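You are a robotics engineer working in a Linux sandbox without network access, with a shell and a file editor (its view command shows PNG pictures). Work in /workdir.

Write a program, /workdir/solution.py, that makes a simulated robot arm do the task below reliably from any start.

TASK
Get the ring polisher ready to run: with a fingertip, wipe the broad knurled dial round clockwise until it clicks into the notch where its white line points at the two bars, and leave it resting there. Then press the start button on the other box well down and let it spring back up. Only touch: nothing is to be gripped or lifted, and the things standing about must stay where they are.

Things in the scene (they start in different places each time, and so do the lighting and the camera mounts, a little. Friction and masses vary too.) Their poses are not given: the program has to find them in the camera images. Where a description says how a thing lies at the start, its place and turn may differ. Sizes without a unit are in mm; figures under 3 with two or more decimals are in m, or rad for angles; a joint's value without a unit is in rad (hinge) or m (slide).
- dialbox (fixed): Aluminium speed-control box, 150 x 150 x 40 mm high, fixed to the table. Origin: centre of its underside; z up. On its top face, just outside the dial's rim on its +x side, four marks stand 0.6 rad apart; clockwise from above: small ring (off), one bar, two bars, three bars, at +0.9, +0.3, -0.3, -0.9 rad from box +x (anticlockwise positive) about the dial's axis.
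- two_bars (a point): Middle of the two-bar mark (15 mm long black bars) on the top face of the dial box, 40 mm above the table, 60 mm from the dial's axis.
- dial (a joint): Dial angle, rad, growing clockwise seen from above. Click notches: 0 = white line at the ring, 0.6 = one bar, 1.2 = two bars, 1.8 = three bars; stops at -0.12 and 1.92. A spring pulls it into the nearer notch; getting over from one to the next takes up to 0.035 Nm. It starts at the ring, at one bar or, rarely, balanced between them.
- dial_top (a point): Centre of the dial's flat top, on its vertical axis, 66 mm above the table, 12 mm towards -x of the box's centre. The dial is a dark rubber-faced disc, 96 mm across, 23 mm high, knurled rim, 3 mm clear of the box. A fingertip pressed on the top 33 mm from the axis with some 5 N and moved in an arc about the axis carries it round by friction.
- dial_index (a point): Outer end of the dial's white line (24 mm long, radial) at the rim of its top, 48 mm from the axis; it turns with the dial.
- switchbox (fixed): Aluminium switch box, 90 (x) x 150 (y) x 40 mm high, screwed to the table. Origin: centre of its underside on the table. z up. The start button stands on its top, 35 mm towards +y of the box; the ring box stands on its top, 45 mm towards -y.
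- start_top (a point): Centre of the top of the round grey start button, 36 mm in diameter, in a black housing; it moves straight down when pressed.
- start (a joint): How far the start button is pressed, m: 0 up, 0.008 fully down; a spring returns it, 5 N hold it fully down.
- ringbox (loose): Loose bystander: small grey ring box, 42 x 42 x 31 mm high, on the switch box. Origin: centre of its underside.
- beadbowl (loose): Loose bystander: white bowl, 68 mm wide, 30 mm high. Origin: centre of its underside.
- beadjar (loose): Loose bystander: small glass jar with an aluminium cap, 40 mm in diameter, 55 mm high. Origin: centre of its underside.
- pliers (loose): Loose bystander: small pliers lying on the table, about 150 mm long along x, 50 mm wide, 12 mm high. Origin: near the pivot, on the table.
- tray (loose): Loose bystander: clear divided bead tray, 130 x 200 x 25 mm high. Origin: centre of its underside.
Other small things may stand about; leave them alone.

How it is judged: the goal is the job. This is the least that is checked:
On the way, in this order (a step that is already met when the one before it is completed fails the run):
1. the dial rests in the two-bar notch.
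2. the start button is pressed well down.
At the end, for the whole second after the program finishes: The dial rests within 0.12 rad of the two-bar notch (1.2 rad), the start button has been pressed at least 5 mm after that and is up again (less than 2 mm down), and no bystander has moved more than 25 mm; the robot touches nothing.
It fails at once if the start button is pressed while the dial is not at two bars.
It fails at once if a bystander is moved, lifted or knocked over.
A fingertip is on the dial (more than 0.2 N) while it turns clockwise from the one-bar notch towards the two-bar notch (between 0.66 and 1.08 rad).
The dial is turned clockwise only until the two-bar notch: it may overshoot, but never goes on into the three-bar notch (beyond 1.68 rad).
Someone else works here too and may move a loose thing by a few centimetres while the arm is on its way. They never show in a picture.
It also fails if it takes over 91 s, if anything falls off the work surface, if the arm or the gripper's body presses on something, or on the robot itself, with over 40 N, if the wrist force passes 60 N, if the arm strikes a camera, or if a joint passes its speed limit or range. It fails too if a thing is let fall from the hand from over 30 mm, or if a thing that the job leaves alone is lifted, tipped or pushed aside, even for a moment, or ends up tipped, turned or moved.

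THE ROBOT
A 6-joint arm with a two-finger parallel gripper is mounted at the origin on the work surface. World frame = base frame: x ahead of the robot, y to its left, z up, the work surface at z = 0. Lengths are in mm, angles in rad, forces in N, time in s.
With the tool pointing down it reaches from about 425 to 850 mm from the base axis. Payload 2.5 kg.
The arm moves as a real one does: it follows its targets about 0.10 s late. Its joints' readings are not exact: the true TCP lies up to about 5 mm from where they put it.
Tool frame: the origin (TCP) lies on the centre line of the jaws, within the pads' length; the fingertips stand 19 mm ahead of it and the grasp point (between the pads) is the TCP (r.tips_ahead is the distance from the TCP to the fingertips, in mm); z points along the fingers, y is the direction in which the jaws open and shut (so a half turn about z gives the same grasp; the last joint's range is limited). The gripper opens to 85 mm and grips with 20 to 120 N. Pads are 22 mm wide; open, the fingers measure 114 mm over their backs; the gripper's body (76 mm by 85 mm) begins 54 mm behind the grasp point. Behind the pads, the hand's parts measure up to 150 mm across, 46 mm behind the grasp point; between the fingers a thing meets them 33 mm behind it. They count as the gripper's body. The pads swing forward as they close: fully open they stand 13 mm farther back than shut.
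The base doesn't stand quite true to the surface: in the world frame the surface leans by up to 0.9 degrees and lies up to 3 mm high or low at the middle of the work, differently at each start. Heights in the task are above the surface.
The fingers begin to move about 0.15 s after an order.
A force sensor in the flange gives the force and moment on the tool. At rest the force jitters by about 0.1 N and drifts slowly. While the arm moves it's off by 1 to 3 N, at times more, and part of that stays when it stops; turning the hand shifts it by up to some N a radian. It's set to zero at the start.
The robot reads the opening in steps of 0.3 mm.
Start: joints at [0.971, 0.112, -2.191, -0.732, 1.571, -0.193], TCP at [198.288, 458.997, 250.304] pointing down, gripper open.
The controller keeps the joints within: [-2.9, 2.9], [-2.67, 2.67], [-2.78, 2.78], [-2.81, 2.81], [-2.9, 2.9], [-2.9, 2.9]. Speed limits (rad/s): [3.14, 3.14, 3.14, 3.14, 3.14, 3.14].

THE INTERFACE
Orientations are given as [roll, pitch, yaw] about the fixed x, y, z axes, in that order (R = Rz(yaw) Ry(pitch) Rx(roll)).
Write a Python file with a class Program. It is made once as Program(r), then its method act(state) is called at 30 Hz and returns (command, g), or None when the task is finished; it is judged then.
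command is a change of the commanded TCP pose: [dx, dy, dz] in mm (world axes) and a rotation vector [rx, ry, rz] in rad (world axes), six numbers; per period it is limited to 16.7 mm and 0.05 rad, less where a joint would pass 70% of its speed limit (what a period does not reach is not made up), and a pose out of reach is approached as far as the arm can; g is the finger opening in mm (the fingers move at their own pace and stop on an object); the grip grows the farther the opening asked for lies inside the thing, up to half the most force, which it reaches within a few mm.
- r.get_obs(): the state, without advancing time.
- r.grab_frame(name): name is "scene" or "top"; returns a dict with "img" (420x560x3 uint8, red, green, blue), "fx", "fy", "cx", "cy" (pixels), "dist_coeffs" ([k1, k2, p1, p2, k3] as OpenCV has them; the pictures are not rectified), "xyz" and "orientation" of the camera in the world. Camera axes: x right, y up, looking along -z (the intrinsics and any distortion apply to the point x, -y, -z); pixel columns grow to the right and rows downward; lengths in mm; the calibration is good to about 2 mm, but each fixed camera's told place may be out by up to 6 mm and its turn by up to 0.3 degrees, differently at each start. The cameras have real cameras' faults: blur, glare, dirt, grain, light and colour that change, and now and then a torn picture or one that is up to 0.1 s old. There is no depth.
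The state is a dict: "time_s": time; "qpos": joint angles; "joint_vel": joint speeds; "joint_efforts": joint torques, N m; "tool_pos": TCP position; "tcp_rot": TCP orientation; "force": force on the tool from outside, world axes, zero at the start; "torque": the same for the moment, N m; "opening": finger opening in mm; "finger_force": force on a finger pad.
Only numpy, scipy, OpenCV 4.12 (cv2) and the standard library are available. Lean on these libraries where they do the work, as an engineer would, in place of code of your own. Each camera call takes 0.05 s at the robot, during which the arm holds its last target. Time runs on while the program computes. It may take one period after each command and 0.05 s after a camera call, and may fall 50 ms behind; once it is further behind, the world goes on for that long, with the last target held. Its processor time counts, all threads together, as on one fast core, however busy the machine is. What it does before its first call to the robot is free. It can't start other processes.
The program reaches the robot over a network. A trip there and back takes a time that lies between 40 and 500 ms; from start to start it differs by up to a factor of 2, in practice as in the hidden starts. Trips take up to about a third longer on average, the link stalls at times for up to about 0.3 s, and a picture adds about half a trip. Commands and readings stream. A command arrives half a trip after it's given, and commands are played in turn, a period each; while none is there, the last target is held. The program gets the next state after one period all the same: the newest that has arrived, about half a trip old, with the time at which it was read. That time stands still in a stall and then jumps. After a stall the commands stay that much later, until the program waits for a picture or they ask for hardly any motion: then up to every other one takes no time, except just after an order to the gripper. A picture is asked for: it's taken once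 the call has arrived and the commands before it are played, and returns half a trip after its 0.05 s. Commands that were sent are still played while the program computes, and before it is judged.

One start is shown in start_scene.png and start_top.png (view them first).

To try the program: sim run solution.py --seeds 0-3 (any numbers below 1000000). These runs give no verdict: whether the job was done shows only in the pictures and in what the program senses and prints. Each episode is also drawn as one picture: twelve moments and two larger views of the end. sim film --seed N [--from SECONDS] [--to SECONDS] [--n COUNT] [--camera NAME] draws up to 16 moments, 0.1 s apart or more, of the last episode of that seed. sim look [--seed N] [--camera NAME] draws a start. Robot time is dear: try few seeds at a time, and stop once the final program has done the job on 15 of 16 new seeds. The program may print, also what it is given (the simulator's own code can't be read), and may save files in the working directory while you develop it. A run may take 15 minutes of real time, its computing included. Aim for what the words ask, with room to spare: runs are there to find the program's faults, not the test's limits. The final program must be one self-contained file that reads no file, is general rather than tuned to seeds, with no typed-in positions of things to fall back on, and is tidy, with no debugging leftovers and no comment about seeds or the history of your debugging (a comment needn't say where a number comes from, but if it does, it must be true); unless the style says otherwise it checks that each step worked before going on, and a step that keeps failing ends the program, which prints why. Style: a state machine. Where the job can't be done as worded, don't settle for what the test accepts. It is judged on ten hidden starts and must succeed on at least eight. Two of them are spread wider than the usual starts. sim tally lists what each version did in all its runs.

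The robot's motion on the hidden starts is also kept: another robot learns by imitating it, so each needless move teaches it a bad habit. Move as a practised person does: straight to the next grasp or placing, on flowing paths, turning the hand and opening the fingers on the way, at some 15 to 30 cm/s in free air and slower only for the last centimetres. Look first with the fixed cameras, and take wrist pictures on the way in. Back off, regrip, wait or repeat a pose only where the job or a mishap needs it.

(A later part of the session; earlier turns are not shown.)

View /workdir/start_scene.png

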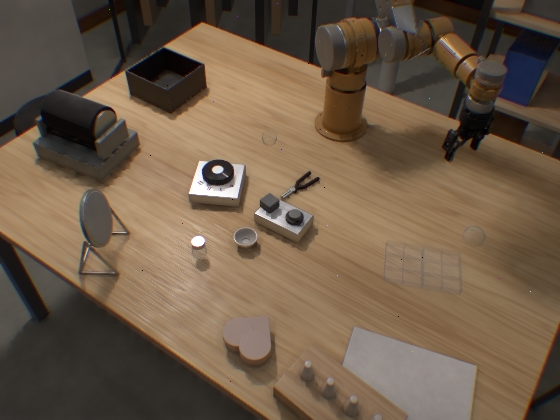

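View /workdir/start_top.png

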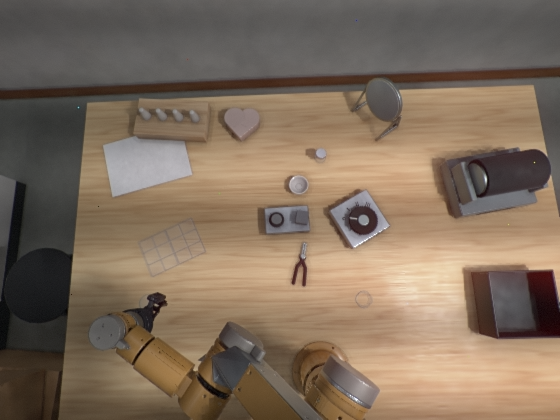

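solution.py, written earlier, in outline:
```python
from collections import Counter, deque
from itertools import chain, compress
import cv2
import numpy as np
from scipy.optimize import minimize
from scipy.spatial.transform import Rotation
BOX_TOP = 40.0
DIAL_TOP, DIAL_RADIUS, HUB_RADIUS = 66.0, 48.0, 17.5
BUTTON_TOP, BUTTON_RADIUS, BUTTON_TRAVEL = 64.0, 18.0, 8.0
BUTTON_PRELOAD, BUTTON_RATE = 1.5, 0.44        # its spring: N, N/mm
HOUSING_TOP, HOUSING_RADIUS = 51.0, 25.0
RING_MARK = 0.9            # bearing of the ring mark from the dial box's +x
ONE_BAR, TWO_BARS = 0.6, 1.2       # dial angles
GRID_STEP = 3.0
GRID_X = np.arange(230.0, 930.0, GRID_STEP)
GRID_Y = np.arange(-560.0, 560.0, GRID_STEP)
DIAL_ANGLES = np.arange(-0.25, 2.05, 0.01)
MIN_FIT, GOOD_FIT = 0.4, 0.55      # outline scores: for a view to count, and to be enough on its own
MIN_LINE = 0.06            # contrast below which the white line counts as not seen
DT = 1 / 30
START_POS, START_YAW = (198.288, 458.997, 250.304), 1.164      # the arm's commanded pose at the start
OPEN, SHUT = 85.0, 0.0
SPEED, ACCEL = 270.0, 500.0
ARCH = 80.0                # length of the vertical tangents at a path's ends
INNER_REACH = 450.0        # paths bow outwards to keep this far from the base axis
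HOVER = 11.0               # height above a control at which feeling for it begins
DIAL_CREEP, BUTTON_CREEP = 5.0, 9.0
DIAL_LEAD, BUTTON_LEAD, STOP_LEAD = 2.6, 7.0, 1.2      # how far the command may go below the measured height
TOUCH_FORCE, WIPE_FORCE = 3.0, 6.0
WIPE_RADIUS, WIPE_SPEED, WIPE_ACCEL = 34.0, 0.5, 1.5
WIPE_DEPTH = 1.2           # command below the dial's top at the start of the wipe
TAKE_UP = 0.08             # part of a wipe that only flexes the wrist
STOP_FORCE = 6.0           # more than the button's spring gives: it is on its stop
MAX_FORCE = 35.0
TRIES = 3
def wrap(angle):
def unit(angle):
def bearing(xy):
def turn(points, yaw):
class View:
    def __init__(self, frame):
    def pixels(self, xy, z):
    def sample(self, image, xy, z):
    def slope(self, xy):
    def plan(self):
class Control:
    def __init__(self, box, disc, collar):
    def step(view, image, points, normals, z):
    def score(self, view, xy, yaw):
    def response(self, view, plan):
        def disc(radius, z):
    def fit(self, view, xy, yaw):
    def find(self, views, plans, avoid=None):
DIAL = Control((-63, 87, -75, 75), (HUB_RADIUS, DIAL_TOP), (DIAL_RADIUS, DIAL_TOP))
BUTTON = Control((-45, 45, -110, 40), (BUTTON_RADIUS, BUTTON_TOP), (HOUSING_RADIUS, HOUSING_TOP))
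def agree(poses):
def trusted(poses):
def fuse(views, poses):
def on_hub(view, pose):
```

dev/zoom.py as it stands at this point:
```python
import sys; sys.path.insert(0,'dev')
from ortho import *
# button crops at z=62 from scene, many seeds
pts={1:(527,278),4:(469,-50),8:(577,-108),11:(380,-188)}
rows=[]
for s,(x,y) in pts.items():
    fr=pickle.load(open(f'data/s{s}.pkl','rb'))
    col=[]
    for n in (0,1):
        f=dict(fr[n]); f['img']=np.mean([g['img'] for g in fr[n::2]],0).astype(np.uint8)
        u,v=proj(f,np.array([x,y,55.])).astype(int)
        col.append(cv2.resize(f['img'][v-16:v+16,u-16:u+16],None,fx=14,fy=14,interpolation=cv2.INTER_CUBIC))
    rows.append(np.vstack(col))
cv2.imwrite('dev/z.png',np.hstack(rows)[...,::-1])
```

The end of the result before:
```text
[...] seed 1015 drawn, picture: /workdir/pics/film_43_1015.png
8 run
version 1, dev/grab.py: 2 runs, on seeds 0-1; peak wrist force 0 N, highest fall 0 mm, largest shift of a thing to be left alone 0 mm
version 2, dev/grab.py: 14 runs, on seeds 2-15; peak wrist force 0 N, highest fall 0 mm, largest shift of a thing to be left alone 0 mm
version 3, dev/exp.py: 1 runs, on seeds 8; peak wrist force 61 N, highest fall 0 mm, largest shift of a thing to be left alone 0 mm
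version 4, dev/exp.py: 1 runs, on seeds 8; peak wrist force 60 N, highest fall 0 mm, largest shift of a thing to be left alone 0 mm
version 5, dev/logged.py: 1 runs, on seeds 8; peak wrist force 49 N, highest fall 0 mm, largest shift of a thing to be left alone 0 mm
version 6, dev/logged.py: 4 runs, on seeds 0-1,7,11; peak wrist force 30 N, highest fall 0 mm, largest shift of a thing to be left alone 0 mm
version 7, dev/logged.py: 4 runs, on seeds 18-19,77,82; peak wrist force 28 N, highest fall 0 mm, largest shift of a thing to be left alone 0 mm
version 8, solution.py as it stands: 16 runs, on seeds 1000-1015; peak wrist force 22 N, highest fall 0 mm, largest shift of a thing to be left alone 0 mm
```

```bash
cd /workdir; python3 - <<'E'
import sys,pickle,glob; sys.path.insert(0,'.')
import solution as S, numpy as np, cv2
F=[pickle.load(open(f'data/s{s}.pkl','rb'))[1] for s in range(16)]
nom=dict(F[0],xyz=np.mean([f['xyz'] for f in F],0),orientation=np.mean([f['orientation'] for f in F],0))
T=[]
for s in range(1000,1016):
    im=cv2.imread(glob.glob(f'pics/film_*_{s}.png')[0])[675:,600:]
    v=S.View(dict(nom,img=cv2.resize(im,(560,420),interpolation=cv2.INTER_AREA)[...,::-1].copy()))
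    d=S.DIAL.find([v],[v.plan()])[0]; u,w=[int(a[0]*600/560) for a in v.pixels(d[0][None],50.)]
    t=cv2.resize(im[w-40:w+40,u-40:u+40],None,fx=5,fy=5,interpolation=cv2.INTER_CUBIC)
    cv2.putText(t,'%d %.2f'%(s,S.line_angle(S.line_evidence(v,*S.on_hub(v,d)[:2]))),(4,20),0,.7,(0,255,0),2); T.append(t)
cv2.imwrite('dev/z.png',np.vstack([np.hstack(T[i:i+4]) for i in range(0,16,4)]))
E
grep -n "print\|open(" solution.py; rm -rf __pycache__
```

View /workdir/dev/z.png

```text
312:            print(f"gave up in {step.__name__}: {reason}")
323:        print(f"{reason}; trying again")
522:        print(f"done: dial at {self.angle:.2f} rad, start button pressed {self.touch - bottom:.1f} mm and released")
```

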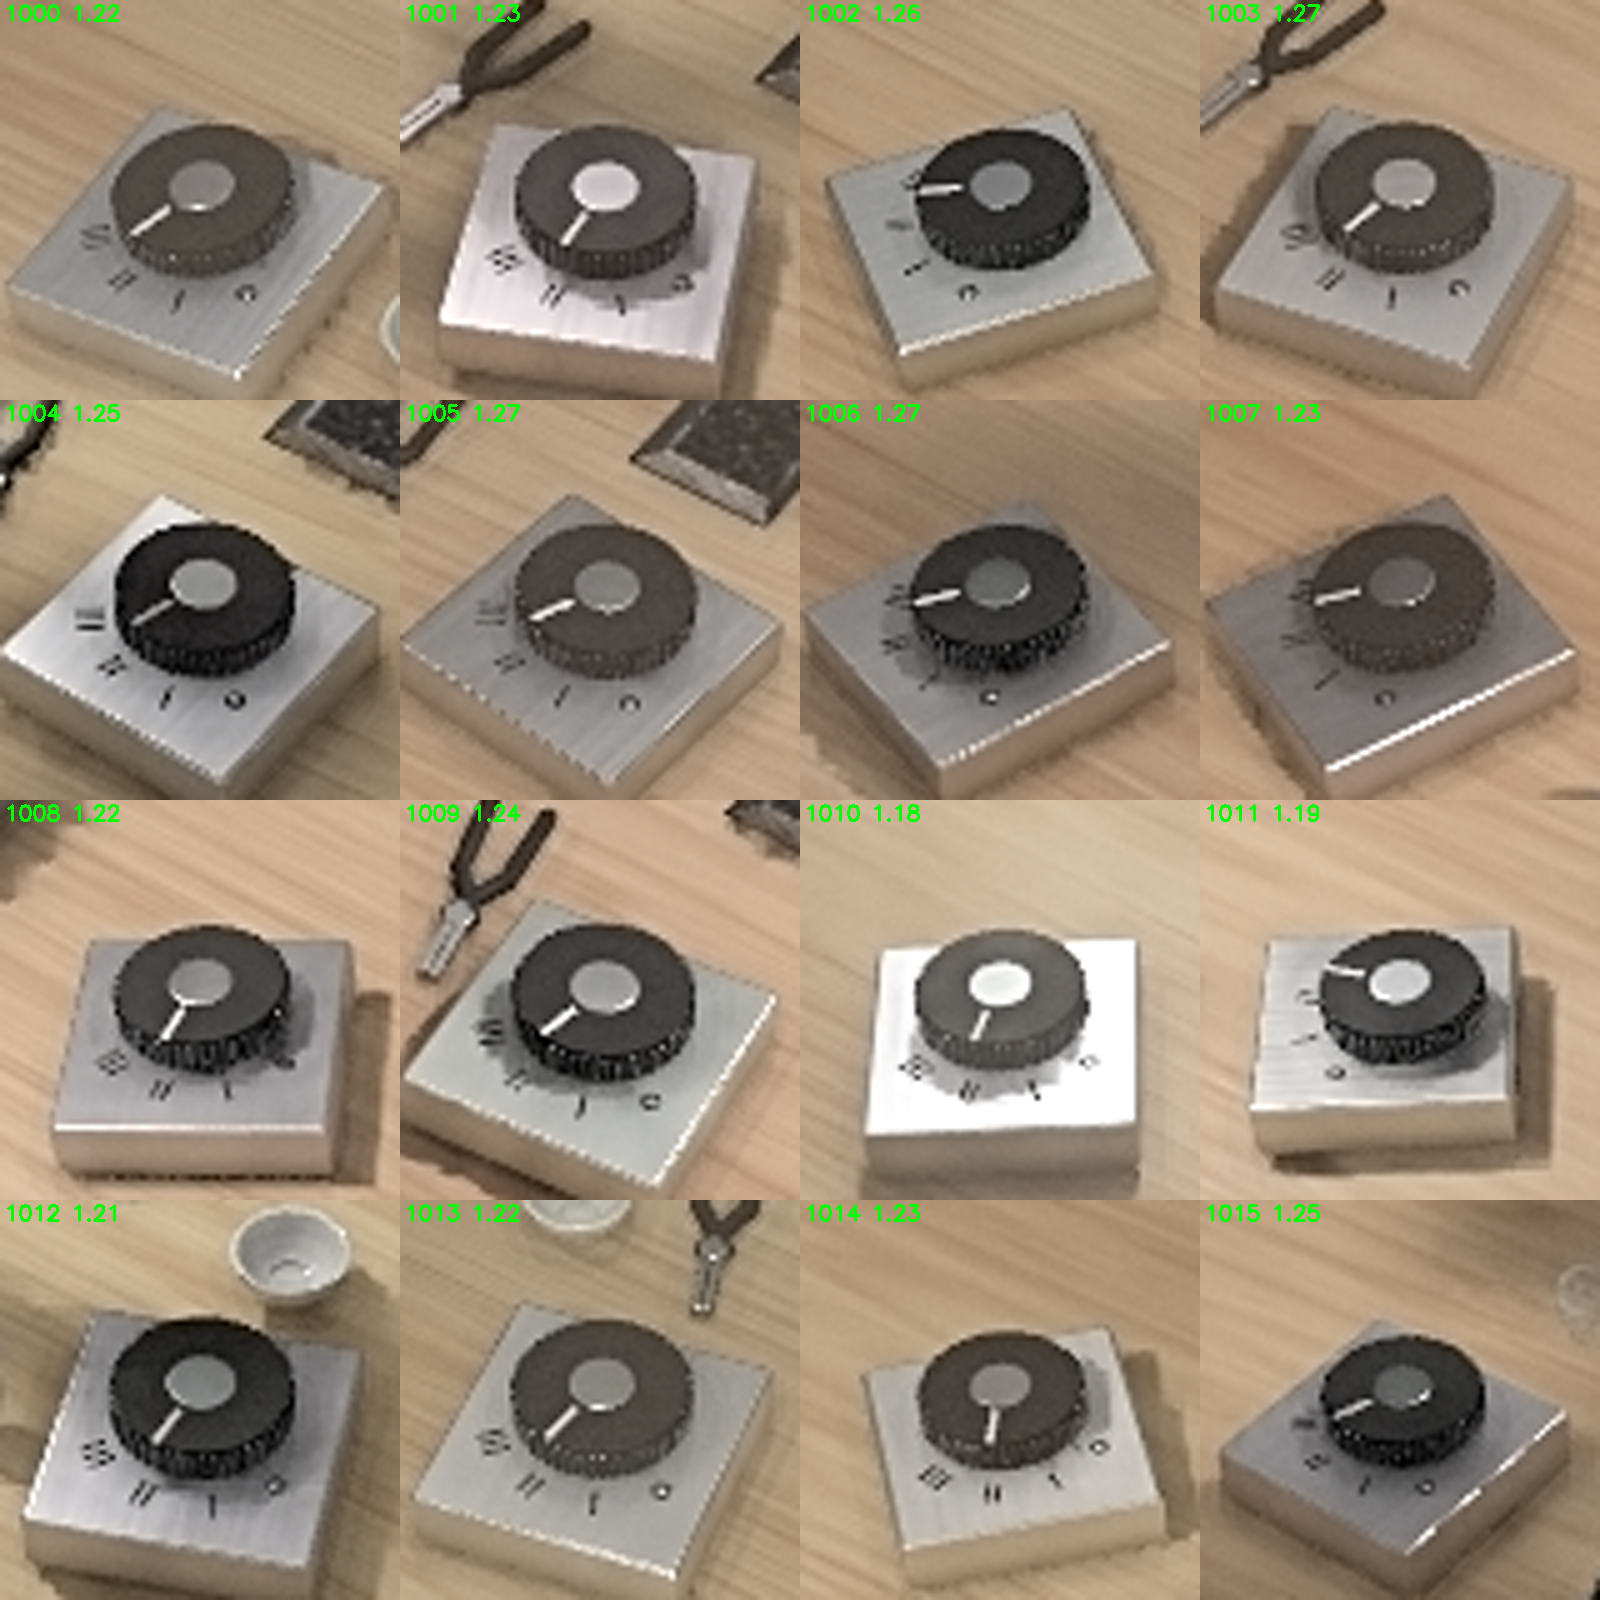

